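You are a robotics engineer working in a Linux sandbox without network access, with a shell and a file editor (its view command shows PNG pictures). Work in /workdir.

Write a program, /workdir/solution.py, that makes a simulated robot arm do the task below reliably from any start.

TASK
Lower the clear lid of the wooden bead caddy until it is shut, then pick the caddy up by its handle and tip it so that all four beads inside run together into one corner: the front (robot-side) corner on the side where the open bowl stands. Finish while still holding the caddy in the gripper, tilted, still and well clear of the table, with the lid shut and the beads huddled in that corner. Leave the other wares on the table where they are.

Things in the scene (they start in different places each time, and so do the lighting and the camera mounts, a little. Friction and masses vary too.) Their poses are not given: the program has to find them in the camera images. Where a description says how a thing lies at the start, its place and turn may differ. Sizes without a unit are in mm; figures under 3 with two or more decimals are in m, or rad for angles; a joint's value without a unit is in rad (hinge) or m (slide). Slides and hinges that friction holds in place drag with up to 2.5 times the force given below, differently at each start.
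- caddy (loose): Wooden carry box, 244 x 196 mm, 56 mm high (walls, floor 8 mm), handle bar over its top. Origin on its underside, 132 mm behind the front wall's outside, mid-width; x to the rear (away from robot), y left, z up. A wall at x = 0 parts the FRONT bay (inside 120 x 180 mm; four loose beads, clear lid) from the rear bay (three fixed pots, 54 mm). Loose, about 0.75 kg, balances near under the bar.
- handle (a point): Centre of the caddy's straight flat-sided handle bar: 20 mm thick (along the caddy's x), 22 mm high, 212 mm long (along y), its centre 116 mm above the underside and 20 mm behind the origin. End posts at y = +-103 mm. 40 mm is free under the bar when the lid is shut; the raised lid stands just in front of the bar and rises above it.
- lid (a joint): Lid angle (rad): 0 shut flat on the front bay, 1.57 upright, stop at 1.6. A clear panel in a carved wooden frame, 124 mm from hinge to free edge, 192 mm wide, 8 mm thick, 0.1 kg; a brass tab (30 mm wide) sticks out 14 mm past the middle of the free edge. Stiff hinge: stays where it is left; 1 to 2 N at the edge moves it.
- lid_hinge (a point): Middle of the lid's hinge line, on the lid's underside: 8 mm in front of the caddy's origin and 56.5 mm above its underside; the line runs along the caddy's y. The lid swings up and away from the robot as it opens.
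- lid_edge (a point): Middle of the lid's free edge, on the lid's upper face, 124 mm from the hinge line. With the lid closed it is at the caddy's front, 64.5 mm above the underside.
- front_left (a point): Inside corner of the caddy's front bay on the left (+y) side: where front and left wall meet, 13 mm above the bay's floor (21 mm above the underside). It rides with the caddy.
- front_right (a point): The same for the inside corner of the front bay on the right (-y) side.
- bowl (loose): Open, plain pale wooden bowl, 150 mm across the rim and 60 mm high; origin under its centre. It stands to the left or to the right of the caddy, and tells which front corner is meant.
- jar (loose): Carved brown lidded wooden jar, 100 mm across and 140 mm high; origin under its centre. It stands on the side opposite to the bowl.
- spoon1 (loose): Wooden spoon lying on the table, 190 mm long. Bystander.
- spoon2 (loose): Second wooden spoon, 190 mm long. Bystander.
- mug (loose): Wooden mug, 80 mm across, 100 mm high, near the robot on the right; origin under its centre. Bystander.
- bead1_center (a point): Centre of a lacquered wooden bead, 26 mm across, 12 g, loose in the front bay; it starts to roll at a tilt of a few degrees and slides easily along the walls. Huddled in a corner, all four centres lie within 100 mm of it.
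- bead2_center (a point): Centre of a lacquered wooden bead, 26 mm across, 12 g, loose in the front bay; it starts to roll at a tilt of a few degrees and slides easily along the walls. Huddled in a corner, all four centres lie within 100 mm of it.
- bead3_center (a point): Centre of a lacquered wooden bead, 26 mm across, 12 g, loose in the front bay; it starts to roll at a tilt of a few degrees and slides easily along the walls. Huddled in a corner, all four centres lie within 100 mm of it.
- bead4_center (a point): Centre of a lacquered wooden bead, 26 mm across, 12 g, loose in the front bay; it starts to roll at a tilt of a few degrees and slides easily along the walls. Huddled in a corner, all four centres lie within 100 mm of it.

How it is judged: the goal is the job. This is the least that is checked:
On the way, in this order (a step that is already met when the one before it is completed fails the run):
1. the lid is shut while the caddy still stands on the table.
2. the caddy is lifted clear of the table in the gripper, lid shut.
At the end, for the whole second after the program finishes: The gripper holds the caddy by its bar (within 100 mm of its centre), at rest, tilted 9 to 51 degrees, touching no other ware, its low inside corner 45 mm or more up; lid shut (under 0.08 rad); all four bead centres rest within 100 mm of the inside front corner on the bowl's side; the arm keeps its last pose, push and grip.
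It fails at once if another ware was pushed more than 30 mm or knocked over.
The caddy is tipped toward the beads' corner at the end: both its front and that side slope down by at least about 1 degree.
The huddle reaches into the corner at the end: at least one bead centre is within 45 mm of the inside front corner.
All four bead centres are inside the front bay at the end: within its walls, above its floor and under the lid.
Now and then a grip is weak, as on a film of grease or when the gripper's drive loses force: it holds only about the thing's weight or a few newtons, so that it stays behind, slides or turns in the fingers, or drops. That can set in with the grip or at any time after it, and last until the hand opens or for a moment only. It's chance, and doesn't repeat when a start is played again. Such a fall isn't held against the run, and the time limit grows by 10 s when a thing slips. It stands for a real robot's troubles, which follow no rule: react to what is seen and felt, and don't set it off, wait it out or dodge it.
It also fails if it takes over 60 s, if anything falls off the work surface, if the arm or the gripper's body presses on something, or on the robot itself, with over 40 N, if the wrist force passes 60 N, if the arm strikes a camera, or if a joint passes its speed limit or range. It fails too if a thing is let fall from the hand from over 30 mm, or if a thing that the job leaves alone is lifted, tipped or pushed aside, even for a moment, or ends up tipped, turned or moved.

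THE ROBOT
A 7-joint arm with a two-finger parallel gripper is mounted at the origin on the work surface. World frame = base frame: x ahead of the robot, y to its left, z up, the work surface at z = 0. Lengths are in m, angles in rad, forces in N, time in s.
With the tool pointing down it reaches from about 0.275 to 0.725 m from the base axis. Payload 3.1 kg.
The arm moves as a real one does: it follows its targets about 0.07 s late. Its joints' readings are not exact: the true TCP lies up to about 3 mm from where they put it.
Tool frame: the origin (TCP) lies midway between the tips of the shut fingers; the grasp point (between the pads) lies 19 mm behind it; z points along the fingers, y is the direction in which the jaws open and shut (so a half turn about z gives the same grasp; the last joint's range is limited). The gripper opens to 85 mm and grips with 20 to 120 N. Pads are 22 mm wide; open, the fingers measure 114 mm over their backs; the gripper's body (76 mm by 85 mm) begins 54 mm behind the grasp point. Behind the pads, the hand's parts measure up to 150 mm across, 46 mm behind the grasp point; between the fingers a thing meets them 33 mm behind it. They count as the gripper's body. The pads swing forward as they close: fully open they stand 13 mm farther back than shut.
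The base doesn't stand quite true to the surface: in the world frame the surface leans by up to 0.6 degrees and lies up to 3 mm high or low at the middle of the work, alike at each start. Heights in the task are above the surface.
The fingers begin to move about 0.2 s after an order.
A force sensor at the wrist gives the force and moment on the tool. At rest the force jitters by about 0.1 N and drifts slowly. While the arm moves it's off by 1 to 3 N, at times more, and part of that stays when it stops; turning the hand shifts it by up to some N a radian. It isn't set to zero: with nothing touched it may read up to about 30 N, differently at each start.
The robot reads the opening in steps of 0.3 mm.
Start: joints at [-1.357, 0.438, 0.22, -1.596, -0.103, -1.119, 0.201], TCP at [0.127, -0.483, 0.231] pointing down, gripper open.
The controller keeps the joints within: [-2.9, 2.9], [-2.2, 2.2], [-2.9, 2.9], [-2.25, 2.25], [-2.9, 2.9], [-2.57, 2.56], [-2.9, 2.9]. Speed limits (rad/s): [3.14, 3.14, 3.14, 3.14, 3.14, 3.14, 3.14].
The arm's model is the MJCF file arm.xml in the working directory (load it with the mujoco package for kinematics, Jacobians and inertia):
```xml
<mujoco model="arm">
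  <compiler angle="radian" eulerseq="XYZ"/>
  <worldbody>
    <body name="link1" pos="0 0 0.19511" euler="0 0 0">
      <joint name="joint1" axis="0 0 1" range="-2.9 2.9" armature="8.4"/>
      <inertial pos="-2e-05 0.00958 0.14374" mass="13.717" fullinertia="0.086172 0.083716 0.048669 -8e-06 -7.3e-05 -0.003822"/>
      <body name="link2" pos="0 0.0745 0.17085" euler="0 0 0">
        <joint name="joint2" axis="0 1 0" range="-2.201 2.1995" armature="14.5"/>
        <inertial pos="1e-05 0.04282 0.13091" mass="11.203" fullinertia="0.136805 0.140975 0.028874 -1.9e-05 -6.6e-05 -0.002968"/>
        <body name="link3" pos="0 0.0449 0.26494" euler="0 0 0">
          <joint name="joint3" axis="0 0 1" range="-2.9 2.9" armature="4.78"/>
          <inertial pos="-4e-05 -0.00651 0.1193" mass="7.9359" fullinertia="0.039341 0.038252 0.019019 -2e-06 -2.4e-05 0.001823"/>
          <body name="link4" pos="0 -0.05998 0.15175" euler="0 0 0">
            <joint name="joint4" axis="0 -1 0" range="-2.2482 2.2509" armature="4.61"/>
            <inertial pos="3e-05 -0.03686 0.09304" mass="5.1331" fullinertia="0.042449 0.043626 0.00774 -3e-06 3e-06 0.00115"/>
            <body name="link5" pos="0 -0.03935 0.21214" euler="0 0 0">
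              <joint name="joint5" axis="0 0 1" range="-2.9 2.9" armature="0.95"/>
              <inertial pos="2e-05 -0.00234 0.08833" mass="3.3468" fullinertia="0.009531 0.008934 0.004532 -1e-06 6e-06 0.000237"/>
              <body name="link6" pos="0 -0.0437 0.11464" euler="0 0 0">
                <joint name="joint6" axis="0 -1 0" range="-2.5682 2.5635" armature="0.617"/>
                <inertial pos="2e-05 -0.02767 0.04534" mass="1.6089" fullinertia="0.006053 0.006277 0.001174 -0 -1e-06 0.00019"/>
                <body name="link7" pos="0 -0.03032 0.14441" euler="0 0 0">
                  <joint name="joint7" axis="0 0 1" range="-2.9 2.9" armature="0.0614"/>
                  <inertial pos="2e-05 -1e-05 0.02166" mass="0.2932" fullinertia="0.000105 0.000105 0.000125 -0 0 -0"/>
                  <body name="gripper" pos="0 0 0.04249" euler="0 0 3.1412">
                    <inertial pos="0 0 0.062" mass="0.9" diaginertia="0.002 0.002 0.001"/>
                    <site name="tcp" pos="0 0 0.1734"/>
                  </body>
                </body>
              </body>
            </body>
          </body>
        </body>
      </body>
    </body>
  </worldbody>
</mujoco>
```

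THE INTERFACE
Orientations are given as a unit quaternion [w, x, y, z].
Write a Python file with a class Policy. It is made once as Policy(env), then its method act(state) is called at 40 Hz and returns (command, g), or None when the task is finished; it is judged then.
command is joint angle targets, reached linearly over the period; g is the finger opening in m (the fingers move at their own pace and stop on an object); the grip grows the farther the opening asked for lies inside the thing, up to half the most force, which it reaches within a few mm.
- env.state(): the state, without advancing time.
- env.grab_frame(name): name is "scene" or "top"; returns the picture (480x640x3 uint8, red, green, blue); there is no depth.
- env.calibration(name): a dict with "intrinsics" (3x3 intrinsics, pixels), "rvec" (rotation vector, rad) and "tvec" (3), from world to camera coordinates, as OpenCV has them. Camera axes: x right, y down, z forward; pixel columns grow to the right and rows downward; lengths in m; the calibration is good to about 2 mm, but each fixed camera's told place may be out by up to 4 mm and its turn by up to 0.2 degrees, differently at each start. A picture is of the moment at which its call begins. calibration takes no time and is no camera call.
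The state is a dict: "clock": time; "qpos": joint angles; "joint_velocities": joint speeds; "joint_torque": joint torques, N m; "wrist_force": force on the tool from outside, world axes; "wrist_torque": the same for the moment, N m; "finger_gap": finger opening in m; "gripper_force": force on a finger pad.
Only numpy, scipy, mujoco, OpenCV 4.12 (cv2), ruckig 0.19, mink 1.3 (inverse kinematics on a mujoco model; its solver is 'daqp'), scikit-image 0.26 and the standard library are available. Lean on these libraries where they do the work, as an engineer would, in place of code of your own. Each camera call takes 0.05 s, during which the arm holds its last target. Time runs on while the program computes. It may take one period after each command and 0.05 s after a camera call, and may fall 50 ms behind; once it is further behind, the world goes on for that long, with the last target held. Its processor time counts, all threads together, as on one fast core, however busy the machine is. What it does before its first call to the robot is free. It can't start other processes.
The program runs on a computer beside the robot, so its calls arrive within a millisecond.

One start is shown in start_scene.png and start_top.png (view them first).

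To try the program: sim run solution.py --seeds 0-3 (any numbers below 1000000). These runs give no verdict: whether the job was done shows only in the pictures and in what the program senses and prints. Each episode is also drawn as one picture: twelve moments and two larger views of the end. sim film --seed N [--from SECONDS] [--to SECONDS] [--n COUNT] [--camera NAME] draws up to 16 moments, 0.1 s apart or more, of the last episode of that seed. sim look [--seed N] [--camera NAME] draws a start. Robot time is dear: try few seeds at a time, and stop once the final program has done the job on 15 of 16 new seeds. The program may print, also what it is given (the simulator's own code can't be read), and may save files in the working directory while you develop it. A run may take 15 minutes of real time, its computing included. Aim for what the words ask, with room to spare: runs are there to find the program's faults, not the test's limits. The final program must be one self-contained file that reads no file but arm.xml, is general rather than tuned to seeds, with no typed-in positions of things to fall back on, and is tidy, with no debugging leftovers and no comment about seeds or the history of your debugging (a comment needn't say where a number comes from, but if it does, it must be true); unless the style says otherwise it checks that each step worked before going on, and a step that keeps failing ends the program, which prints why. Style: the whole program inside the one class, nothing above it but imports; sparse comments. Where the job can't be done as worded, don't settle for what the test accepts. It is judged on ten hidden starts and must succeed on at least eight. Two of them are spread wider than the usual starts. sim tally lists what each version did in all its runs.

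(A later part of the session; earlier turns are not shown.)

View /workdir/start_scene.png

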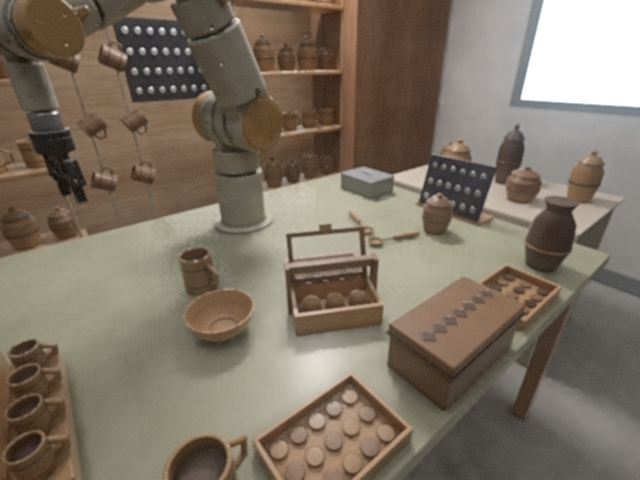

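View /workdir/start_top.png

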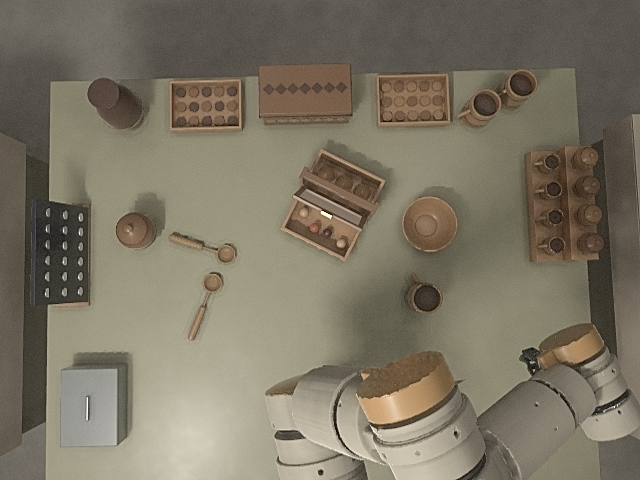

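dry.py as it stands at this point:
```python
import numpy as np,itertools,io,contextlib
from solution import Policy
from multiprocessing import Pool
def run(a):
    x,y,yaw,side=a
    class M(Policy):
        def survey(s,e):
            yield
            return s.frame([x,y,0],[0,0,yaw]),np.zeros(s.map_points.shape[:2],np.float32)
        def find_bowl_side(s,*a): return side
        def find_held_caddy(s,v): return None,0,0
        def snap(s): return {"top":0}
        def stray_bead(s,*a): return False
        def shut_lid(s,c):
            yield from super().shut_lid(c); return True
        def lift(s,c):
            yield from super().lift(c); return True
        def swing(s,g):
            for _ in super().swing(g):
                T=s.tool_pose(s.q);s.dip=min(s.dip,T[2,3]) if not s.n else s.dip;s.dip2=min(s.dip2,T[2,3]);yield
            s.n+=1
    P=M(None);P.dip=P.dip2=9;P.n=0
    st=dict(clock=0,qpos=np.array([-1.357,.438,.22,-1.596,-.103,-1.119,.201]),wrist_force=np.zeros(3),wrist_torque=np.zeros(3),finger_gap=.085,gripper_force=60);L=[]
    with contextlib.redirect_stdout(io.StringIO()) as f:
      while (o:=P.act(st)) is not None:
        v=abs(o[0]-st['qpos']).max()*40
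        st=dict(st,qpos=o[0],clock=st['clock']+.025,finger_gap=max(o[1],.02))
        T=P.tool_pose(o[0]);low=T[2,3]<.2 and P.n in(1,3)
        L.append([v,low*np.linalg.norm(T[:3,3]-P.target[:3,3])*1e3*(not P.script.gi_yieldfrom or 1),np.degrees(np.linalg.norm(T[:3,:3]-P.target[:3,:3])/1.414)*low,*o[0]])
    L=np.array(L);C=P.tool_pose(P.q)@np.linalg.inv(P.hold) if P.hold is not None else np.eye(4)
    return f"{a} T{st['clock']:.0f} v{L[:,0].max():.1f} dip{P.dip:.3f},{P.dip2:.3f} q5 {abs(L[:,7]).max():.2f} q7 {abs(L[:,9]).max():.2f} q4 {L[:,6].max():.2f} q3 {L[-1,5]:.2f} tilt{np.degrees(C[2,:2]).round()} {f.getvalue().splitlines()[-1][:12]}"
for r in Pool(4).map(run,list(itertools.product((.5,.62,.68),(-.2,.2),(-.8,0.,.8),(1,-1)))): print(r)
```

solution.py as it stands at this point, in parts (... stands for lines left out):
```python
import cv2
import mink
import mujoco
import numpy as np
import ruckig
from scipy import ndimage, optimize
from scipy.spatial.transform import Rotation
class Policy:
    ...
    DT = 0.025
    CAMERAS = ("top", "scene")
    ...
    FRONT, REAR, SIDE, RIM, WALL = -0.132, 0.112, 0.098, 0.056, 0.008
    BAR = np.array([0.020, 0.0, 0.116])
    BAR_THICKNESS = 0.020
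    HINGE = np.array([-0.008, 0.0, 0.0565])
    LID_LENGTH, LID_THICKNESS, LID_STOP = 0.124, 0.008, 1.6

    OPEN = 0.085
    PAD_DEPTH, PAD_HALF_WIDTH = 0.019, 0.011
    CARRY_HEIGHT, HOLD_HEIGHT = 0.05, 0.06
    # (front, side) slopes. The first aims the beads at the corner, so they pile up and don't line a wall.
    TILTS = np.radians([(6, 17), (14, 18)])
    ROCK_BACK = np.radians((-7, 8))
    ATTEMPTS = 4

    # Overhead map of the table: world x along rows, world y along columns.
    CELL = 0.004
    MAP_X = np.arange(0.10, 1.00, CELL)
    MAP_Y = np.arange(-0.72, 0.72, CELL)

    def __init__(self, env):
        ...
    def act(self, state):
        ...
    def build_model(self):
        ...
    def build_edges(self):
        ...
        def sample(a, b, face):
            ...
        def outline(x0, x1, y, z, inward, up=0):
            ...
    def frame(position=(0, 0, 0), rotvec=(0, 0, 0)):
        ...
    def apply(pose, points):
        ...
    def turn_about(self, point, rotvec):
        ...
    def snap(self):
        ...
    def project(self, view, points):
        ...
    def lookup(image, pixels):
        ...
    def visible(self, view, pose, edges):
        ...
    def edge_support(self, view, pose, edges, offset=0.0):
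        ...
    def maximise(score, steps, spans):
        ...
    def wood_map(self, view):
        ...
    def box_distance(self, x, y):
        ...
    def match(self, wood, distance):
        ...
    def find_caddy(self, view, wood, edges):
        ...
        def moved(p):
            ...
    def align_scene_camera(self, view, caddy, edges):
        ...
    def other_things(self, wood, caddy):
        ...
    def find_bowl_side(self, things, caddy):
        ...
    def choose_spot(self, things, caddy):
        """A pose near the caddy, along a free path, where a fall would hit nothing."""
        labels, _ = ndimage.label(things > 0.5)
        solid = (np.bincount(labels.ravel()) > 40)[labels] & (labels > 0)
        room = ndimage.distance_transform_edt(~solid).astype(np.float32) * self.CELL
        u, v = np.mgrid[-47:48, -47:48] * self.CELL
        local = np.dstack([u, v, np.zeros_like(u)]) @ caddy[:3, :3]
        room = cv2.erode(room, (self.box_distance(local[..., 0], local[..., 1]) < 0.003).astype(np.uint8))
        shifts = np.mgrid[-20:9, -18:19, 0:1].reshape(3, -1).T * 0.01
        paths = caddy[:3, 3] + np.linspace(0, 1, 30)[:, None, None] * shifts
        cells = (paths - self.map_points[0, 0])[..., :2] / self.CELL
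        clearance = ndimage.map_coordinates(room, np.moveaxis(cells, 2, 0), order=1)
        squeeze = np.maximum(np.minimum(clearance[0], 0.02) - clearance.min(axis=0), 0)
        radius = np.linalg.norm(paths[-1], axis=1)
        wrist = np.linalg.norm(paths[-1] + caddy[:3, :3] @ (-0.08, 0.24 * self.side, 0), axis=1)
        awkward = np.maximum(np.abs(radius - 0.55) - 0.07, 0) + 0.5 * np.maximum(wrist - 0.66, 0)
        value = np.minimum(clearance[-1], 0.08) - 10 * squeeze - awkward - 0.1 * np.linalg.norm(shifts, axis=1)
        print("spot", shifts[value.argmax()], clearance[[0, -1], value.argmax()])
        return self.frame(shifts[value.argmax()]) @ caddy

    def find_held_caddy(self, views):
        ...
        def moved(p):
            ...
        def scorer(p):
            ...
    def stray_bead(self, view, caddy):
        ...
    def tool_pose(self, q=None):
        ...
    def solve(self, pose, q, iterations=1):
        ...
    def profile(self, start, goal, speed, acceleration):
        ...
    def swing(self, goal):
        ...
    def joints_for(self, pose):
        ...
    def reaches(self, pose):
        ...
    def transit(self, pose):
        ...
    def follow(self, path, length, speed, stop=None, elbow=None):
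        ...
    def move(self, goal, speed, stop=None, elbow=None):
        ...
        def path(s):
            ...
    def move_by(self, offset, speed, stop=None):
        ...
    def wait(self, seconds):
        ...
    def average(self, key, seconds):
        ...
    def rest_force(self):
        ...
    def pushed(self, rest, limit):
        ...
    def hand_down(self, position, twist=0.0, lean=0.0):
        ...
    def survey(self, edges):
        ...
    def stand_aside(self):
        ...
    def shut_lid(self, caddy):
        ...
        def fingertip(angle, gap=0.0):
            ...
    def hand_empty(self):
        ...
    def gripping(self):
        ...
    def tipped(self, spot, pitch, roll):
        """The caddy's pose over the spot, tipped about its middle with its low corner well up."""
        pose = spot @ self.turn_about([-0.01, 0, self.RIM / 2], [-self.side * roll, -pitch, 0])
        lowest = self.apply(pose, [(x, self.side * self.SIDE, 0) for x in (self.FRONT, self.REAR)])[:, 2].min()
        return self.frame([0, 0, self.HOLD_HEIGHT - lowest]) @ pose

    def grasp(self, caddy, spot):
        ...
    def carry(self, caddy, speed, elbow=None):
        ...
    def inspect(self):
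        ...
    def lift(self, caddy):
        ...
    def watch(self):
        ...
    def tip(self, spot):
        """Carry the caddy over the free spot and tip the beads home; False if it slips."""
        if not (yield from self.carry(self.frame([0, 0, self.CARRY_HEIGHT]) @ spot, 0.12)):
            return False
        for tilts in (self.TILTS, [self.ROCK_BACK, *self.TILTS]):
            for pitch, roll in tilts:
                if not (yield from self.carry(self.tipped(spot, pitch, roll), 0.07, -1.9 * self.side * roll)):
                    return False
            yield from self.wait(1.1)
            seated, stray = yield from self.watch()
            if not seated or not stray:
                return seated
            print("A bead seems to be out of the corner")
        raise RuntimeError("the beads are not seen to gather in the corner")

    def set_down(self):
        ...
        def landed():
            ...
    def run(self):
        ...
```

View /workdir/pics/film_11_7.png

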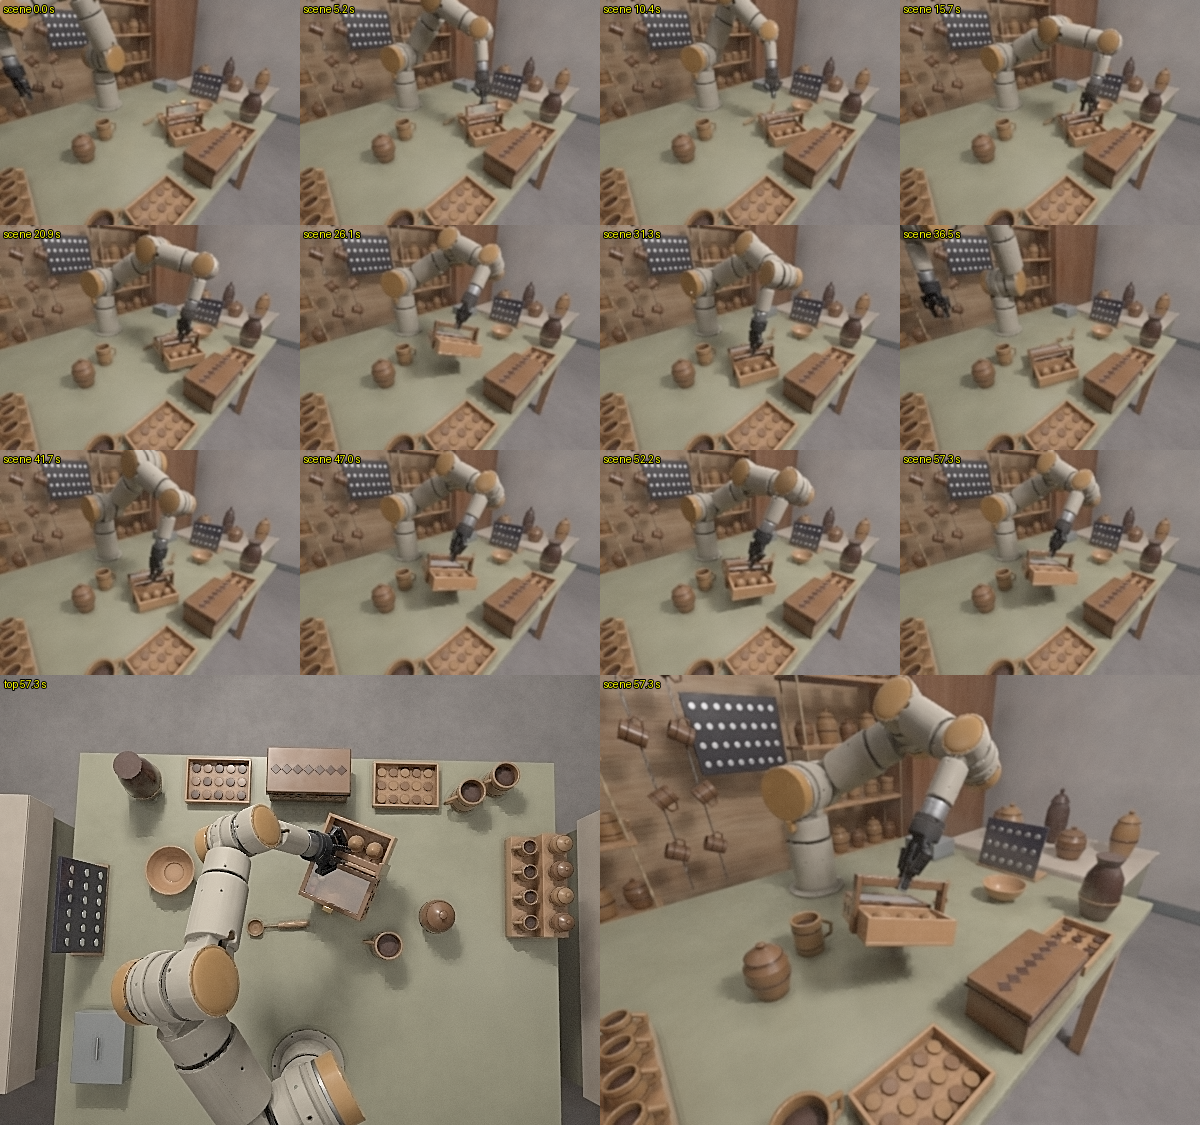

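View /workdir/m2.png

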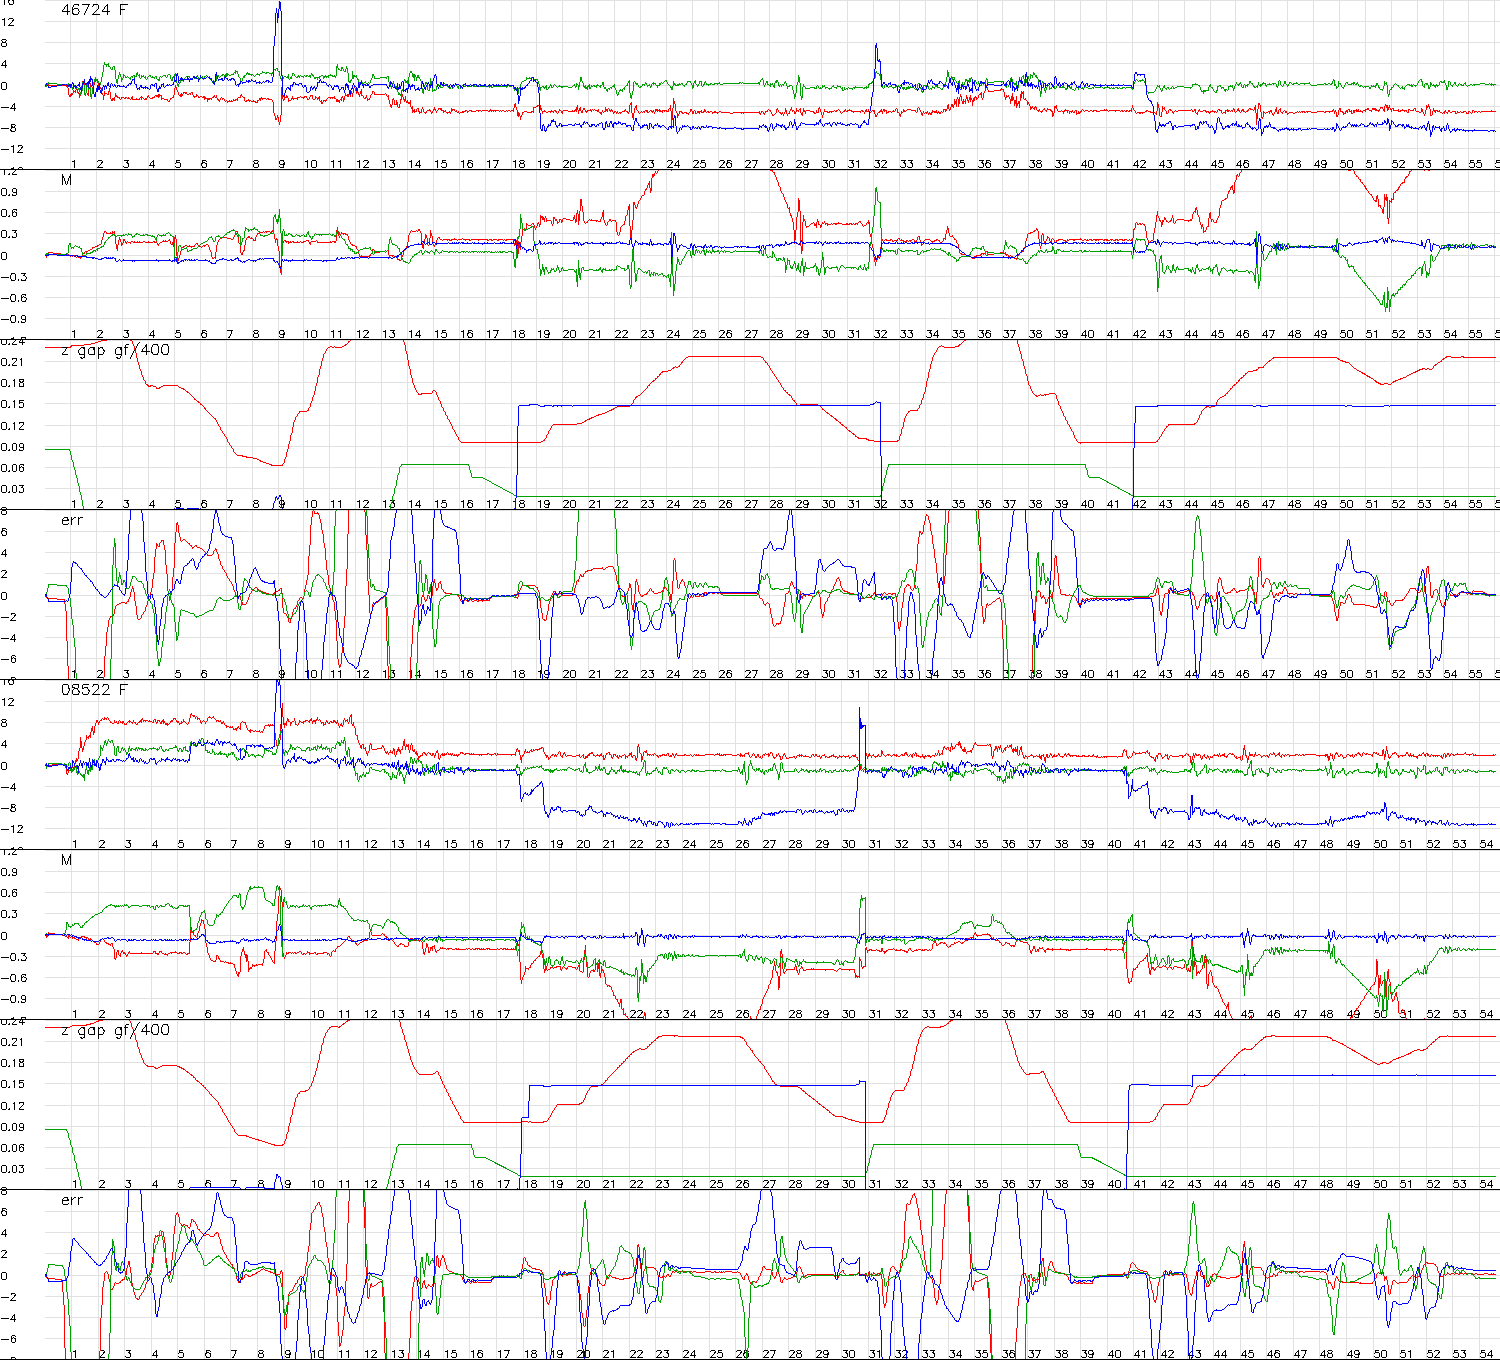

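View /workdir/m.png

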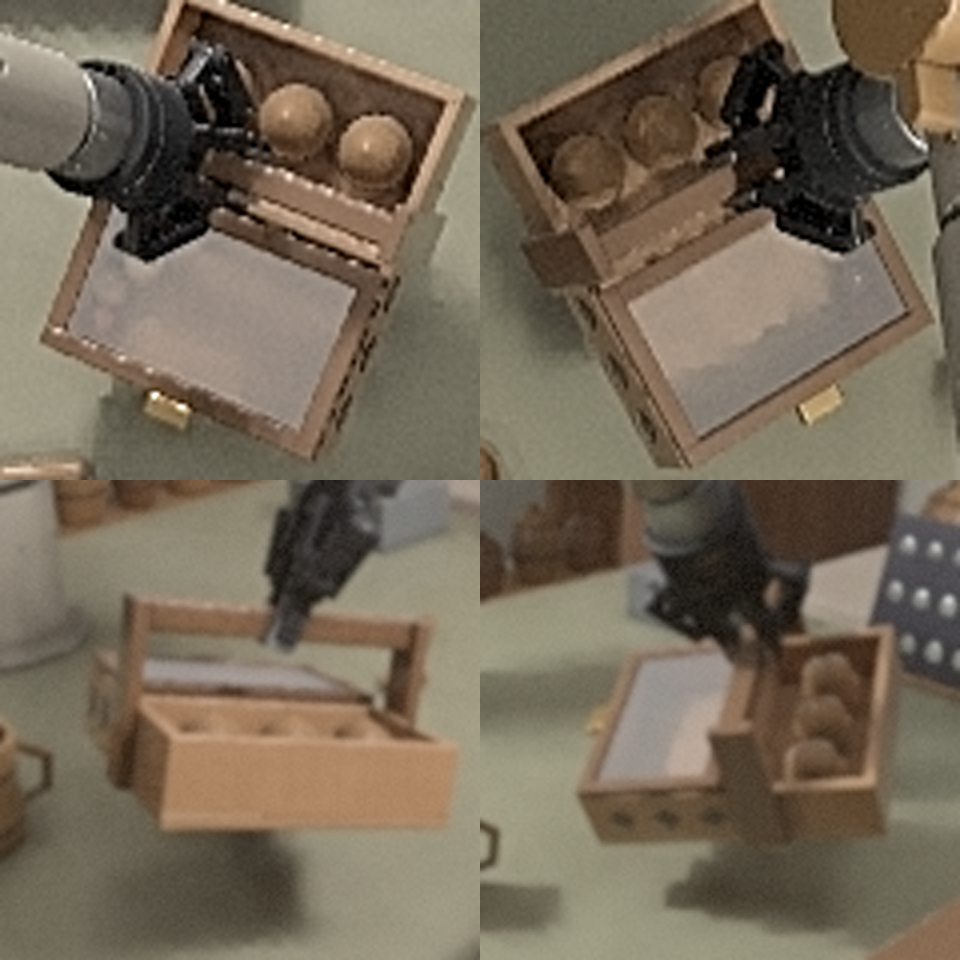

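```bash
cd /workdir; python - <<'E'
import re
s=open('solution.py').read()
def rep(a,b):
    global s
    assert a in s,a; s=s.replace(a,b)
rep("    ROCK_BACK = np.radians((-7, 8))\n","    STEEPER = np.radians([(20, 23)])\n")
rep("(self.TILTS, [self.ROCK_BACK, *self.TILTS])","(self.TILTS, self.STEEPER)")
rep("        lowest = self.apply(pose, [(x, self.side * self.SIDE, 0) for x in (self.FRONT, self.REAR)])[:, 2].min()\n","        lowest = self.apply(pose, [self.FRONT, self.side * self.SIDE, 0])[2]\n")
rep("(-0.08, 0.24 * self.side, 0)","(-0.08, 0.18 * self.side, 0)")
rep("0.5 * np.maximum(wrist - 0.66, 0)","0.4 * np.maximum(wrist - 0.66, 0)")
open('dbg.py','w').write(s)
s=re.sub(r'^ *print\("(caddy|bowl|spot|held|stray|lid|slack|weight|change)",.*\n','',s,flags=re.M)
open('solution.py','w').write(s)
E
python dry.py | grep -E "q4 -0.4|v1.[4-9]|Giv"; sed 's/def stray_bead(s,\*a): return False/def stray_bead(s,*a): return True/' dry.py > dry2.py; echo; python dry2.py | grep -E "q4 -0.4|v1.[4-9]"; cat solution.py
```

```text
(0.62, -0.2, -0.8, 1) T25 v1.3 dip0.231,0.166 q5 0.40 q7 1.13 q4 -0.41 q3 -0.59 tilt[ 14. -18.] Holding the 
(0.62, 0.2, 0.8, -1) T25 v1.3 dip0.231,0.166 q5 0.28 q7 1.17 q4 -0.48 q3 0.52 tilt[14. 18.] Holding the 
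(0.68, -0.2, -0.8, 1) T25 v1.3 dip0.231,0.165 q5 0.37 q7 1.07 q4 -0.40 q3 -0.59 tilt[ 14. -18.] Holding the 
(0.68, -0.2, 0.0, -1) T25 v1.3 dip0.231,0.165 q5 0.39 q7 1.46 q4 -0.40 q3 0.52 tilt[14. 18.] Holding the 
(0.68, -0.2, 0.8, -1) T26 v1.3 dip0.231,0.165 q5 0.31 q7 1.42 q4 -0.46 q3 0.56 tilt[14. 18.] Holding the 
(0.68, 0.2, -0.8, 1) T27 v1.3 dip0.231,0.165 q5 0.32 q7 1.62 q4 -0.46 q3 -0.56 tilt[ 14. -18.] Holding the 
(0.68, 0.2, 0.0, 1) T25 v1.3 dip0.231,0.165 q5 0.39 q7 1.22 q4 -0.40 q3 -0.59 tilt[ 14. -18.] Holding the 
(0.68, 0.2, 0.8, -1) T25 v1.3 dip0.231,0.165 q5 0.37 q7 1.23 q4 -0.40 q3 0.53 tilt[14. 18.] Holding the 

(0.5, -0.2, 0.8, 1) T28 v1.4 dip0.231,0.166 q5 0.43 q7 1.73 q4 -1.40 q3 -0.14 tilt[ 18. -22.] Giving up: t
(0.5, 0.2, -0.8, 1) T28 v1.3 dip0.230,0.166 q5 0.44 q7 2.01 q4 -0.40 q3 -0.44 tilt[ 19. -22.] Giving up: t
(0.62, -0.2, -0.8, 1) T27 v1.3 dip0.231,0.166 q5 0.40 q7 1.13 q4 -0.41 q3 -0.71 tilt[ 19. -22.] Giving up: t
(0.62, 0.2, 0.8, -1) T28 v1.3 dip0.231,0.166 q5 0.28 q7 1.17 q4 -0.48 q3 0.67 tilt[19. 22.] Giving up: t
(0.68, -0.2, -0.8, 1) T28 v1.3 dip0.231,0.165 q5 0.37 q7 1.07 q4 -0.40 q3 -0.71 tilt[ 19. -22.] Giving up: t
(0.68, -0.2, 0.0, -1) T28 v1.3 dip0.231,0.165 q5 0.39 q7 1.46 q4 -0.40 q3 0.67 tilt[19. 22.] Giving up: t
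(0.68, -0.2, 0.8, -1) T29 v1.3 dip0.231,0.165 q5 0.31 q7 1.42 q4 -0.46 q3 0.70 tilt[19. 22.] Giving up: t
(0.68, 0.2, -0.8, 1) T29 v1.3 dip0.231,0.165 q5 0.32 q7 1.62 q4 -0.46 q3 -0.67 tilt[ 19. -22.] Giving up: t
(0.68, 0.2, 0.0, 1) T28 v1.3 dip0.231,0.165 q5 0.39 q7 1.22 q4 -0.40 q3 -0.72 tilt[ 19. -22.] Giving up: t
(0.68, 0.2, 0.8, -1) T28 v1.3 dip0.231,0.165 q5 0.37 q7 1.23 q4 -0.40 q3 0.68 tilt[19. 22.] Giving up: t
import cv2
import mink
import mujoco
import numpy as np
import ruckig
from scipy import ndimage, optimize
from scipy.spatial.transform import Rotation


class Policy:
    """Shut the caddy's lid, lift the caddy and tip the beads into the bowl-side front corner."""

    DT = 0.025
    CAMERAS = ("top", "scene")

    # Caddy frame: x to the rear, y left, z up.
    FRONT, REAR, SIDE, RIM, WALL = -0.132, 0.112, 0.098, 0.056, 0.008
    BAR = np.array([0.020, 0.0, 0.116])
    BAR_THICKNESS = 0.020
    HINGE = np.array([-0.008, 0.0, 0.0565])
    LID_LENGTH, LID_THICKNESS, LID_STOP = 0.124, 0.008, 1.6

    OPEN = 0.085
    PAD_DEPTH, PAD_HALF_WIDTH = 0.019, 0.011
    CARRY_HEIGHT, HOLD_HEIGHT = 0.05, 0.06
    # (front, side) slopes. The first aims the beads at the corner, so they pile up and don't line a wall.
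    TILTS = np.radians([(6, 17), (14, 18)])
    STEEPER = np.radians([(20, 23)])
    ATTEMPTS = 4

    # Overhead map of the table: world x along rows, world y along columns.
    CELL = 0.004
    MAP_X = np.arange(0.10, 1.00, CELL)
    MAP_Y = np.arange(-0.72, 0.72, CELL)

    def __init__(self, env):
        self.env = env
        self.model = self.build_model()
        self.data = mujoco.MjData(self.model)
        self.open_edges, self.shut_edges = self.build_edges()
        self.map_points = np.stack(np.meshgrid(self.MAP_X, self.MAP_Y, self.RIM, indexing="ij"), -1)[:, :, 0]
        self.shift = {name: np.zeros(2) for name in self.CAMERAS}

        self.ik = mink.Configuration(self.model)
        self.tool_task = mink.FrameTask("tcp", "site", position_cost=1.0, orientation_cost=0.1)
        self.posture_task = mink.PostureTask(self.model, cost=[0, 0, 0.004, 0, 0, 0, 0])
        self.elbow = 0.0
        self.limits = [mink.ConfigurationLimit(self.model, gain=0.3),
                       mink.VelocityLimit(self.model, {f"joint{i}": 1.8 for i in range(1, 8)})]

        self.state = self.q = self.target = None
        self.hold = self.side = self.empty_force = None
        self.opening = self.OPEN
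        self.script = self.run()

    def act(self, state):
        self.state = state
        try:
            next(self.script)
        except StopIteration:
            return None
        except RuntimeError as error:
            print(f"Giving up: {error}")
            return None
        return self.q.copy(), self.opening

    # ---------------------------------------------------------------- models

    def build_model(self):
        """The arm with rough link shapes, and the caddy as a mocap body, for sight lines."""
        spec = mujoco.MjSpec.from_file("arm.xml")
        links = {"link1": (0.085, 0.17), "link2": (0.085, 0.26), "link3": (0.07, 0.15),
                 "link4": (0.056, 0.21), "link5": (0.053, 0.06), "link7": (0.045, 0.04),
                 "gripper": (0.048, 0.07)}
        for name, (radius, length) in links.items():
            spec.body(name).add_geom(type=mujoco.mjtGeom.mjGEOM_CAPSULE, size=[radius, 0, 0],
                                     fromto=[0, 0, 0, 0, 0, length])
        housings = {"link4": (0.07, -0.085, 0.13), "link6": (0.055, -0.065, 0.125)}
        for name, (radius, y0, y1) in housings.items():
            spec.body(name).add_geom(type=mujoco.mjtGeom.mjGEOM_CYLINDER, size=[radius, 0, 0],
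                                     fromto=[0, y0, 0, 0, y1, 0])
        spec.body("gripper").add_geom(type=mujoco.mjtGeom.mjGEOM_BOX, pos=[0, 0, 0.125],
                                      size=[0.018, 0.05, 0.05])
        caddy = spec.worldbody.add_body(name="caddy", mocap=True)
        boxes = [([(self.FRONT + self.REAR) / 2, 0, self.RIM / 2],
                  [(self.REAR - self.FRONT) / 2, self.SIDE, self.RIM / 2]),
                 (self.BAR, [0.010, 0.106, 0.011]),
                 ([0.02, 0.103, 0.064], [0.015, 0.005, 0.064]),
                 ([0.02, -0.103, 0.064], [0.015, 0.005, 0.064])]
        for pos, size in boxes:
            caddy.add_geom(type=mujoco.mjtGeom.mjGEOM_BOX, pos=pos, size=np.array(size) - 3e-4)
        # Keeps the elbow up and bent; at full reach the hand leans instead.
        spec.joint("joint4").range[1] = -0.36
        for joint in spec.joints:
            joint.range += np.array([0.04, -0.04])
        return spec.compile()

    def build_edges(self):
        """The caddy's edges with the lid open and shut, as (point, step along, step onto wood)."""
        def sample(a, b, face):
            a, b = np.array(a, float), np.array(b, float)
            n = int(np.linalg.norm(b - a) / 0.008)
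            points = a + (b - a) * (np.arange(n)[:, None] + 0.5) / n
            return np.stack([points, points + (b - a) * 0.1 / n, points + 0.001 * np.array(face)], axis=1)

        def outline(x0, x1, y, z, inward, up=0):
            return [sample((x0, y, z), (x1, y, z), (0, -inward, up)),
                    sample((x0, -y, z), (x1, -y, z), (0, inward, up)),
                    sample((x0, -y, z), (x0, y, z), (inward, 0, up)),
                    sample((x1, -y, z), (x1, y, z), (-inward, 0, up))]

        f, r, s, w = self.FRONT, self.REAR, self.SIDE, self.WALL
        rim = np.vstack(outline(f, r, s, self.RIM, 1) + outline(f + w, r - w, s - w, self.RIM, -1))
        body = outline(f, r, s, 0, 1, up=1)
        body += [sample((x, y, 0), (x, y, self.RIM), (-np.sign(x), -np.sign(y), 0))
                 for x in (f, r) for y in (s, -s)]
        for i, k in ((-1, -1), (-1, 1), (1, -1), (1, 1)):
            middle = self.BAR + (0.010 * i, 0, 0.011 * k)
            body.append(sample(middle - (0, s, 0), middle + (0, s, 0), (-i, 0, -k)))
        top = self.HINGE[2] + self.LID_THICKNESS
        lid = outline(f, -w, 0.096, top, 1)[:3] + outline(f + 0.012, -0.020, 0.084, top, -1)
        return np.vstack(body + [rim]), np.vstack(body + lid + [rim[rim[:, 0, 0] > 0]])

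    @staticmethod
    def frame(position=(0, 0, 0), rotvec=(0, 0, 0)):
        pose = np.eye(4)
        pose[:3, :3] = cv2.Rodrigues(np.array(rotvec, float))[0]
        pose[:3, 3] = position
        return pose

    @staticmethod
    def apply(pose, points):
        return np.asarray(points) @ pose[:3, :3].T + pose[:3, 3]

    def turn_about(self, point, rotvec):
        return self.frame(point, rotvec) @ self.frame(-np.asarray(point))

    # ---------------------------------------------------------------- vision

    def snap(self):
        views = {}
        for name in self.CAMERAS:
            rgb = self.env.grab_frame(name).astype(np.float32)
            cal = self.env.calibration(name)
            extrinsics = self.frame(np.ravel(cal["tvec"]), np.ravel(cal["rvec"]))
            views[name] = {"name": name, "log": np.log(cv2.GaussianBlur(rgb, (0, 0), 0.7) + 8),
                           "matrix": np.asarray(cal["intrinsics"]) @ extrinsics[:3],
                           "eye": np.linalg.inv(extrinsics)[:3, 3]}
        for view in views.values():
            log = view["log"]
            view["red"] = log[..., 0] - log[..., 1]
            cues = np.dstack([log[..., 1], 3 * view["red"]])
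            view["gradient"] = np.dstack([cv2.Sobel(cues, -1, 1, 0, scale=0.125),
                                          cv2.Sobel(cues, -1, 0, 1, scale=0.125)])
        return views

    def project(self, view, points):
        h = self.apply(view["matrix"], points)
        return h[..., :2] / h[..., 2:] + self.shift[view["name"]]

    @staticmethod
    def lookup(image, pixels):
        grid = pixels.astype(np.float32).reshape(len(pixels), -1, 2)
        values = cv2.remap(image, grid, None, cv2.INTER_LINEAR, borderMode=cv2.BORDER_REPLICATE)
        return values.reshape(pixels.shape[:-1] + image.shape[2:])

    def visible(self, view, pose, edges):
        """The edge samples that neither the arm nor the caddy itself hides."""
        self.data.qpos[:] = self.state["qpos"]
        self.data.mocap_pos[0] = pose[:3, 3]
        self.data.mocap_quat[0] = Rotation.from_matrix(pose[:3, :3]).as_quat(scalar_first=True)
        mujoco.mj_kinematics(self.model, self.data)
        rays = self.apply(pose, edges[:, 0]) - view["eye"]
        hit = np.zeros(1, np.int32)
        reach = np.array([mujoco.mj_ray(self.model, self.data, view["eye"], ray, None, True, -1, hit)
                          for ray in rays])
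        return edges[(reach < 0) | (reach > 0.999)]

    def edge_support(self, view, pose, edges, offset=0.0):
        """Mean evidence, 0 to 1, of image edges that are brighter or redder on the wood's side."""
        pixels = self.project(view, self.apply(pose, edges)) + offset
        along = pixels[:, 1] - pixels[:, 0]
        along /= np.linalg.norm(along, axis=1, keepdims=True) + 1e-9
        normal = along[:, ::-1] * (1, -1)
        normal *= np.sign(np.sum(normal * (pixels[:, 2] - pixels[:, 0]), axis=1, keepdims=True))
        g = self.lookup(view["gradient"], pixels[:, 0]).reshape(-1, 2, 2)
        across = np.maximum(np.einsum("nic,ni->nc", g, normal), 0)
        skew = np.einsum("nic,ni->nc", g, along)
        strength = np.linalg.norm(across, axis=1) - np.linalg.norm(skew, axis=1)
        return np.tanh(np.maximum(strength, 0) / 0.15).mean()

    @staticmethod
    def maximise(score, steps, spans):
        """Search a grid of +-spans steps around zero, then polish its best point."""
        steps, n = np.array(steps), len(steps)
        grid = np.mgrid[tuple(slice(-k, k + 1) for k in spans)].reshape(n, -1).T
        start = max(grid, key=lambda u: score(u * steps))
        result = optimize.minimize(
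            lambda u: -score(u * steps), start, method="Nelder-Mead",
            options={"initial_simplex": start + np.vstack([np.zeros(n), 0.7 * np.eye(n)]),
                     "xatol": 0.05, "fatol": 1e-3, "maxfev": 60 * n})
        return result.x * steps, -result.fun

    def wood_map(self, view):
        """Overhead map at rim height, 1 on wood and 0 on the table."""
        red = self.lookup(view["red"], self.project(view, self.map_points))
        return np.clip((red - np.median(red) - 0.03) / 0.09, 0, 1).astype(np.float32)

    def box_distance(self, x, y):
        """Signed distance of caddy-frame points from the box's outline."""
        dx, dy = np.maximum(self.FRONT - x, x - self.REAR), np.abs(y) - self.SIDE
        return np.hypot(np.maximum(dx, 0), np.maximum(dy, 0)) + np.minimum(np.maximum(dx, dy), 0)

    def match(self, wood, distance):
        """Correlate the map with a shape, given as signed distance: wood inside, table around."""
        inside = (distance < 0) & (distance > -0.03)
        around = (distance > 0.002) & (distance < 0.018)
        kernel = (inside / inside.sum() - around / around.sum()).astype(np.float32)
        return cv2.filter2D(wood, -1, kernel, borderType=cv2.BORDER_REPLICATE)

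    def find_caddy(self, view, wood, edges):
        u, v = np.mgrid[-47:48, -47:48] * self.CELL
        radius = np.hypot(self.MAP_X[:, None], self.MAP_Y)
        reachable = (radius > 0.28) & (radius < 0.76)
        guesses = []
        for yaw in np.radians(np.arange(-80, 81, 4)):
            c, s = np.cos(yaw), np.sin(yaw)
            fit = self.match(wood, self.box_distance(c * u + s * v, c * v - s * u)) * reachable
            i, j = np.unravel_index(fit.argmax(), fit.shape)
            guesses.append((fit[i, j], self.frame([self.MAP_X[i], self.MAP_Y[j], 0], [0, 0, yaw])))
        outline_fit, guess = max(guesses, key=lambda pair: pair[0])
        edges = self.visible(view, guess, edges)

        def moved(p):
            return guess @ self.frame([p[0], p[1], 0], [0, 0, p[2]])

        p, support = self.maximise(lambda p: self.edge_support(view, moved(p), edges),
                                   steps=[0.003, 0.003, 0.025], spans=[4, 4, 3])
        return moved(p) if outline_fit > 0.45 and support > 0.25 else None

    def align_scene_camera(self, view, caddy, edges):
        """Shift the scene picture so that both cameras agree on where the caddy is."""
        self.shift["scene"] = np.zeros(2)
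        edges = self.visible(view, caddy, edges)
        self.shift["scene"], _ = self.maximise(lambda d: self.edge_support(view, caddy, edges, d),
                                               steps=[1.0, 1.0], spans=[6, 6])

    def other_things(self, wood, caddy):
        """The wood map without the caddy."""
        x, y, _ = np.moveaxis(self.apply(np.linalg.inv(caddy), self.map_points), 2, 0)
        handle = (np.abs(x - self.BAR[0]) < 0.05) & (np.abs(y) < 0.13)
        return wood * ((self.box_distance(x, y) > 0.012) & ~handle)

    def find_bowl_side(self, things, caddy):
        u, v = np.mgrid[-25:26, -25:26] * self.CELL
        disc = np.hypot(u, v) - 0.076
        fit = self.match(things, disc) * (np.linalg.norm(self.map_points, axis=2) < 0.9)
        bowl = self.map_points[np.unravel_index(fit.argmax(), fit.shape)]
        if fit.max() < 0.6:
            raise RuntimeError("the bowl is not to be seen")
        return np.sign(bowl[1] - caddy[1, 3])

    def choose_spot(self, things, caddy):
        """A pose near the caddy, along a free path, where a fall would hit nothing."""
        labels, _ = ndimage.label(things > 0.5)
< truncated lines 285-329 >
...isible(view, caddy, np.stack([on_lid, centres], axis=1)[in_window])[:, 1]
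        if not len(centres):
            return False
        angles = np.linspace(0, 2 * np.pi, 12, endpoint=False)
        spokes = np.column_stack([np.cos(angles), np.sin(angles), 0 * angles])
        cues = cv2.GaussianBlur(np.dstack([view["log"][..., 1], 2 * view["red"]]), (0, 0), 0.7)
        inner, outer = (self.lookup(cues, self.project(view, self.apply(caddy, centres[:, None] + r * spokes)))
                        for r in (0.006, 0.018))
        contrast = np.sort(np.dstack([inner - outer, outer[..., 0] - inner[..., 0]]), axis=1)[:, 1]
        return contrast.max() > 0.06

    # ---------------------------------------------------------------- motion

    def tool_pose(self, q=None):
        self.ik.update(self.state["qpos"] if q is None else q)
        return self.ik.get_transform_frame_to_world("tcp", "site").as_matrix()

    def solve(self, pose, q, iterations=1):
        self.ik.update(q)
        self.tool_task.set_target(mink.SE3.from_matrix(pose))
        self.posture_task.set_target(np.array([0, 0, self.elbow, 0, 0, 0, 0]))
        for _ in range(iterations):
            velocity = mink.solve_ik(self.ik, [self.tool_task, self.posture_task], self.DT, "daqp",
                                     damping=2e-4, limits=self.limits)
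            self.ik.integrate_inplace(velocity, self.DT)
        return self.ik.q.copy()

    def profile(self, start, goal, speed, acceleration):
        n = len(start)
        request = ruckig.InputParameter(n)
        request.current_position, request.target_position = list(start), list(goal)
        request.max_velocity, request.max_acceleration = [speed] * n, [acceleration] * n
        request.max_jerk = [8 * acceleration] * n
        request.synchronization = ruckig.Synchronization.Phase
        trajectory = ruckig.Trajectory(n)
        ruckig.Ruckig(n).calculate(request, trajectory)
        for t in np.arange(self.DT, trajectory.duration + self.DT, self.DT):
            yield np.array(trajectory.at_time(min(t, trajectory.duration))[0])

    def swing(self, goal):
        for self.q in self.profile(self.q, goal, 1.3, 2.5):
            yield
        self.target = self.tool_pose(self.q)

    def joints_for(self, pose):
        azimuth = np.arctan2(pose[1, 3], pose[0, 3])
        twist = np.arctan2(pose[1, 0], pose[0, 0])
        seed = np.array([azimuth, 0.6, 0, -1.3, 0, -1.2, (azimuth - twist + np.pi) % (2 * np.pi) - np.pi])
        return self.solve(pose, np.clip(seed, *self.model.jnt_range.T), iterations=30)

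    def reaches(self, pose):
        """Whether the arm gets there with its elbow short of the stop."""
        return self.joints_for(pose)[3] < self.model.jnt_range[3, 1] - 0.1

    def transit(self, pose):
        """Joint-space move between two poses above the wares."""
        goal = self.joints_for(pose)
        if np.linalg.norm(self.tool_pose(goal)[:3, 3] - pose[:3, 3]) > 0.005:
            raise RuntimeError("the caddy is out of reach")
        yield from self.swing(goal)

    def follow(self, path, length, speed, stop=None, elbow=None):
        """Move the tool along path(0..1); returns True if stop() cut the move short."""
        length = max(length, 1e-4)
        swivel = (self.elbow, self.elbow if elbow is None else elbow)
        for (s,) in self.profile([0.0], [length], speed, 0.4):
            if stop and stop():
                self.q, self.target = np.array(self.state["qpos"]), self.tool_pose()
                return True
            self.target, self.elbow = path(s / length), np.interp(s, (0, length), swivel)
            self.q = self.solve(self.target, self.q)
            yield
        return False

    def move(self, goal, speed, stop=None, elbow=None):
        start = self.target
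        travel = goal[:3, 3] - start[:3, 3]
        turn = Rotation.from_matrix(goal[:3, :3] @ start[:3, :3].T).as_rotvec()

        def path(s):
            return self.frame(s * travel) @ self.turn_about(start[:3, 3], s * turn) @ start

        length = max(np.linalg.norm(travel), 0.3 * np.linalg.norm(turn))
        return (yield from self.follow(path, length, speed, stop, elbow))

    def move_by(self, offset, speed, stop=None):
        return (yield from self.move(self.frame(offset) @ self.target, speed, stop))

    def wait(self, seconds):
        for _ in range(round(seconds / self.DT)):
            yield

    def average(self, key, seconds):
        samples = []
        for _ in range(round(seconds / self.DT)):
            yield
            samples.append(self.state[key])
        return np.mean(samples, axis=0)

    def rest_force(self):
        yield from self.wait(0.2)
        return (yield from self.average("wrist_force", 0.125))

    def pushed(self, rest, limit):
        return lambda: np.linalg.norm(self.state["wrist_force"] - rest) > limit

    def hand_down(self, position, twist=0.0, lean=0.0):
        """Tool pose, fingers down; with no twist the jaws open along y. Lean tips them to +x."""
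        return self.frame(position, [0, -lean, 0]) @ self.frame(rotvec=[0, 0, twist]) @ np.diag([1, -1, -1, 1])

    # ---------------------------------------------------------------- steps

    def survey(self, edges):
        """Find the standing caddy; also returns the wood map."""
        for _ in range(3):
            yield from self.wait(0.15)
            views = self.snap()
            wood = self.wood_map(views["top"])
            caddy = self.find_caddy(views["top"], wood, edges)
            if caddy is not None:
                self.align_scene_camera(views["scene"], caddy, edges)
                yield
                return caddy, wood
        raise RuntimeError("the caddy is not to be seen standing on the table")

    def stand_aside(self):
        """Rise above the wares and swing out of the cameras' way."""
        x, y, z = self.target[:3, 3]
        if z < 0.14:
            yield from self.move_by([0, 0, 0.14 - z], 0.2)
        yield from self.move_by([-0.08 * x, -0.08 * y, max(0.23 - self.target[2, 3], 0.02)], 0.3)
        self.elbow = 0.0
        yield from self.swing(np.array([np.arctan2(y, x) - 0.85, 0.4, 0, -1.55, 0, -1.19, 0]))

    def shut_lid(self, caddy):
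        """Sweep the lid down with the shut fingertips and press it home; True if it bottoms out."""
        lean = np.radians(15)

        def fingertip(angle, gap=0.0):
            # Sliding a little toward the hinge makes friction press the caddy onto the table.
            radius = np.interp(angle, [0, 1.1, self.LID_STOP], [0.100, 0.104, 0.117])
            contact = self.apply(self.turn_about(self.HINGE, [0, angle, 0]),
                                 self.HINGE + (-radius, 0, self.LID_THICKNESS + gap))
            tip = contact + self.PAD_HALF_WIDTH * np.array([np.cos(lean), 0, np.sin(lean)])
            return caddy @ self.hand_down(tip, lean=lean)

        self.opening = 0.0
        behind = fingertip(self.LID_STOP, gap=0.028)
        yield from self.transit(behind @ self.frame([0, 0, -0.07]))
        rest = yield from self.rest_force()
        blocked = self.pushed(rest, 15)
        if (yield from self.move(behind, 0.12, blocked)):
            return False
        if (yield from self.move(fingertip(self.LID_STOP), 0.06, blocked)):
            return False
        sweep = self.LID_STOP - 0.1
        if (yield from self.follow(lambda s: fingertip(self.LID_STOP - s * sweep), 0.11 * sweep, 0.07, blocked)):
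            return False
        touched = yield from self.move(fingertip(0, gap=-0.016), 0.012,
                                       lambda: self.state["wrist_force"][2] - rest[2] > 10)
        return touched and self.target[2, 3] - fingertip(0)[2, 3] < 0.004

    def hand_empty(self):
        return self.state["finger_gap"] < 0.008

    def gripping(self):
        return abs(self.state["finger_gap"] - self.BAR_THICKNESS) < 0.005 and self.state["gripper_force"] > 20

    def tipped(self, spot, pitch, roll):
        """The caddy's pose over the spot, tipped about its middle with its low corner well up."""
        pose = spot @ self.turn_about([-0.01, 0, self.RIM / 2], [-self.side * roll, -pitch, 0])
        lowest = self.apply(pose, [self.FRONT, self.side * self.SIDE, 0])[2]
        return self.frame([0, 0, self.HOLD_HEIGHT - lowest]) @ pose

    def grasp(self, caddy, spot):
        """Straddle the bar, centre on it by feel so as not to drag the caddy, and grip."""
        twist = np.pi / 2 if caddy[:2, 1] @ caddy[:2, 3] > 0 else -np.pi / 2
        upright = self.hand_down(self.BAR - (0, 0, self.PAD_DEPTH + 0.002), twist)
        # Leaning toward the bowl's side keeps the forearm from hiding the beads later.
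        stations = [self.frame([0, 0, 0.04]) @ caddy] + [self.tipped(spot, *tilt) for tilt in self.TILTS]
        for lean in np.radians([15, 10, 5, 0, -5]):
            hold = self.turn_about(self.BAR, [-self.side * lean, 0, 0]) @ upright
            if all(self.reaches(station @ hold) for station in stations):
                break
        else:
            hold = upright
        pose = caddy @ hold
        self.opening = 0.064
        yield from self.transit(self.frame([0, 0, 0.07]) @ pose)
        rest = yield from self.rest_force()
        if (yield from self.move(pose, 0.07, self.pushed(rest, 12))):
            return False
        self.opening = 0.046
        yield from self.wait(0.2)
        rest = yield from self.rest_force()
        across = caddy[:3, 0]
        push = 0.0
        while abs(push) < 1.0 and self.opening > 0.012:
            self.opening -= 0.02 * self.DT
            yield
            push = (self.state["wrist_force"] - rest) @ across
        slack = max(self.state["finger_gap"] - self.BAR_THICKNESS, 0) / 2
        yield from self.move_by(np.sign(push) * slack * across, 0.05)
        self.opening = 0.0
        yield from self.wait(0.6)
        self.hold = np.linalg.inv(caddy) @ self.tool_pose()
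        self.empty_force = rest
        return self.gripping()

    def carry(self, caddy, speed, elbow=None):
        """Bring the held caddy to a pose; False if the grip fails on the way."""
        return not (yield from self.move(caddy @ self.hold, speed, lambda: not self.gripping(), elbow))

    def inspect(self):
        """Whether the caddy still sits in the fingers as grasped, and whether a bead strays."""
        views = self.snap()
        caddy, sunk, turned = self.find_held_caddy(views)
        stray = self.stray_bead(views["top"], caddy)
        yield
        return self.gripping() and sunk < 0.010 and turned < np.radians(5), stray

    def lift(self, caddy):
        if not (yield from self.carry(self.frame([0, 0, 0.025]) @ caddy, 0.05)):
            return False
        weight = (self.empty_force - (yield from self.rest_force()))[2]
        seated, _ = yield from self.inspect()
        return seated and weight > 3.5

    def watch(self):
        """Inspect until the load on the wrist is steady from before the look to after it."""
        for _ in range(4):
            before = yield from self.average("wrist_torque", 0.3)
            seated, stray = yield from self.inspect()
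            if not seated:
                break
            after = yield from self.average("wrist_torque", 0.3)
            steady = np.linalg.norm([after - before, self.state["wrist_torque"] - before], axis=1) < (0.04, 0.1)
            if steady.all() and self.gripping():
                return True, stray
        return False, None

    def tip(self, spot):
        """Carry the caddy over the free spot and tip the beads home; False if it slips."""
        if not (yield from self.carry(self.frame([0, 0, self.CARRY_HEIGHT]) @ spot, 0.12)):
            return False
        for tilts in (self.TILTS, self.STEEPER):
            for pitch, roll in tilts:
                if not (yield from self.carry(self.tipped(spot, pitch, roll), 0.07, -1.9 * self.side * roll)):
                    return False
            yield from self.wait(1.1)
            seated, stray = yield from self.watch()
            if not seated or not stray:
                return seated
            print("A bead seems to be out of the corner")
        raise RuntimeError("the beads are not seen to gather in the corner")

    def set_down(self):
        """Level a caddy that has slipped and lower it until the table bears it."""
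        for _ in range(3):
            rest = yield from self.rest_force()
            if self.hand_empty():
                return
            caddy, _, _ = self.find_held_caddy(self.snap())
            yield
            if caddy[2, 2] > np.cos(np.radians(3)):
                break
            level = self.frame([*caddy[:2, 3], min(caddy[2, 3], self.CARRY_HEIGHT)],
                               [0, 0, np.arctan2(caddy[1, 0], caddy[0, 0])])
            yield from self.move(level @ np.linalg.inv(caddy) @ self.target, 0.1, self.pushed(rest, 18))
            caddy = level

        def landed():
            return self.hand_empty() or self.state["wrist_force"][2] - rest[2] > 10

        if not (yield from self.move_by([0, 0, min(0.006 - caddy[2, 3], 0)], 0.03, landed)):
            yield from self.move_by([0, 0, self.hold[2, 3] - 0.006 - self.target[2, 3]], 0.012, landed)

    def run(self):
        self.q, self.target = np.array(self.state["qpos"]), self.tool_pose()
        caddy, wood = yield from self.survey(self.open_edges)
        things = self.other_things(wood, caddy)
        self.side = self.find_bowl_side(things, caddy)
        lid_shut = False
        for _ in range(self.ATTEMPTS):
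            if not lid_shut:
                lid_shut = yield from self.shut_lid(caddy)
                yield from self.stand_aside()
                caddy, _ = yield from self.survey(self.shut_edges if lid_shut else self.open_edges)
            if lid_shut:
                spot = self.choose_spot(things, caddy)
                if not (yield from self.grasp(caddy, spot)):
                    trouble = "no firm grip on the bar"
                elif not (yield from self.lift(caddy)):
                    trouble = "the caddy slipped as it was lifted"
                    yield from self.set_down()
                elif not (yield from self.tip(spot)):
                    trouble = "the caddy slipped in the air"
                    yield from self.set_down()
                    # A fall may have jolted the lid open.
                    lid_shut = not self.hand_empty()
                else:
                    print("Holding the caddy tipped to its front", "left" if self.side > 0 else "right")
                    return
                self.opening = 0.064
                yield from self.wait(0.6)
                yield from self.stand_aside()
                caddy, _ = yield from self.survey(self.shut_edges)
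            else:
                trouble = "the lid did not shut"
            print(f"{self.state['clock']:.1f} s: {trouble}")
        raise RuntimeError(f"{self.ATTEMPTS} attempts failed, last: {trouble}")
```

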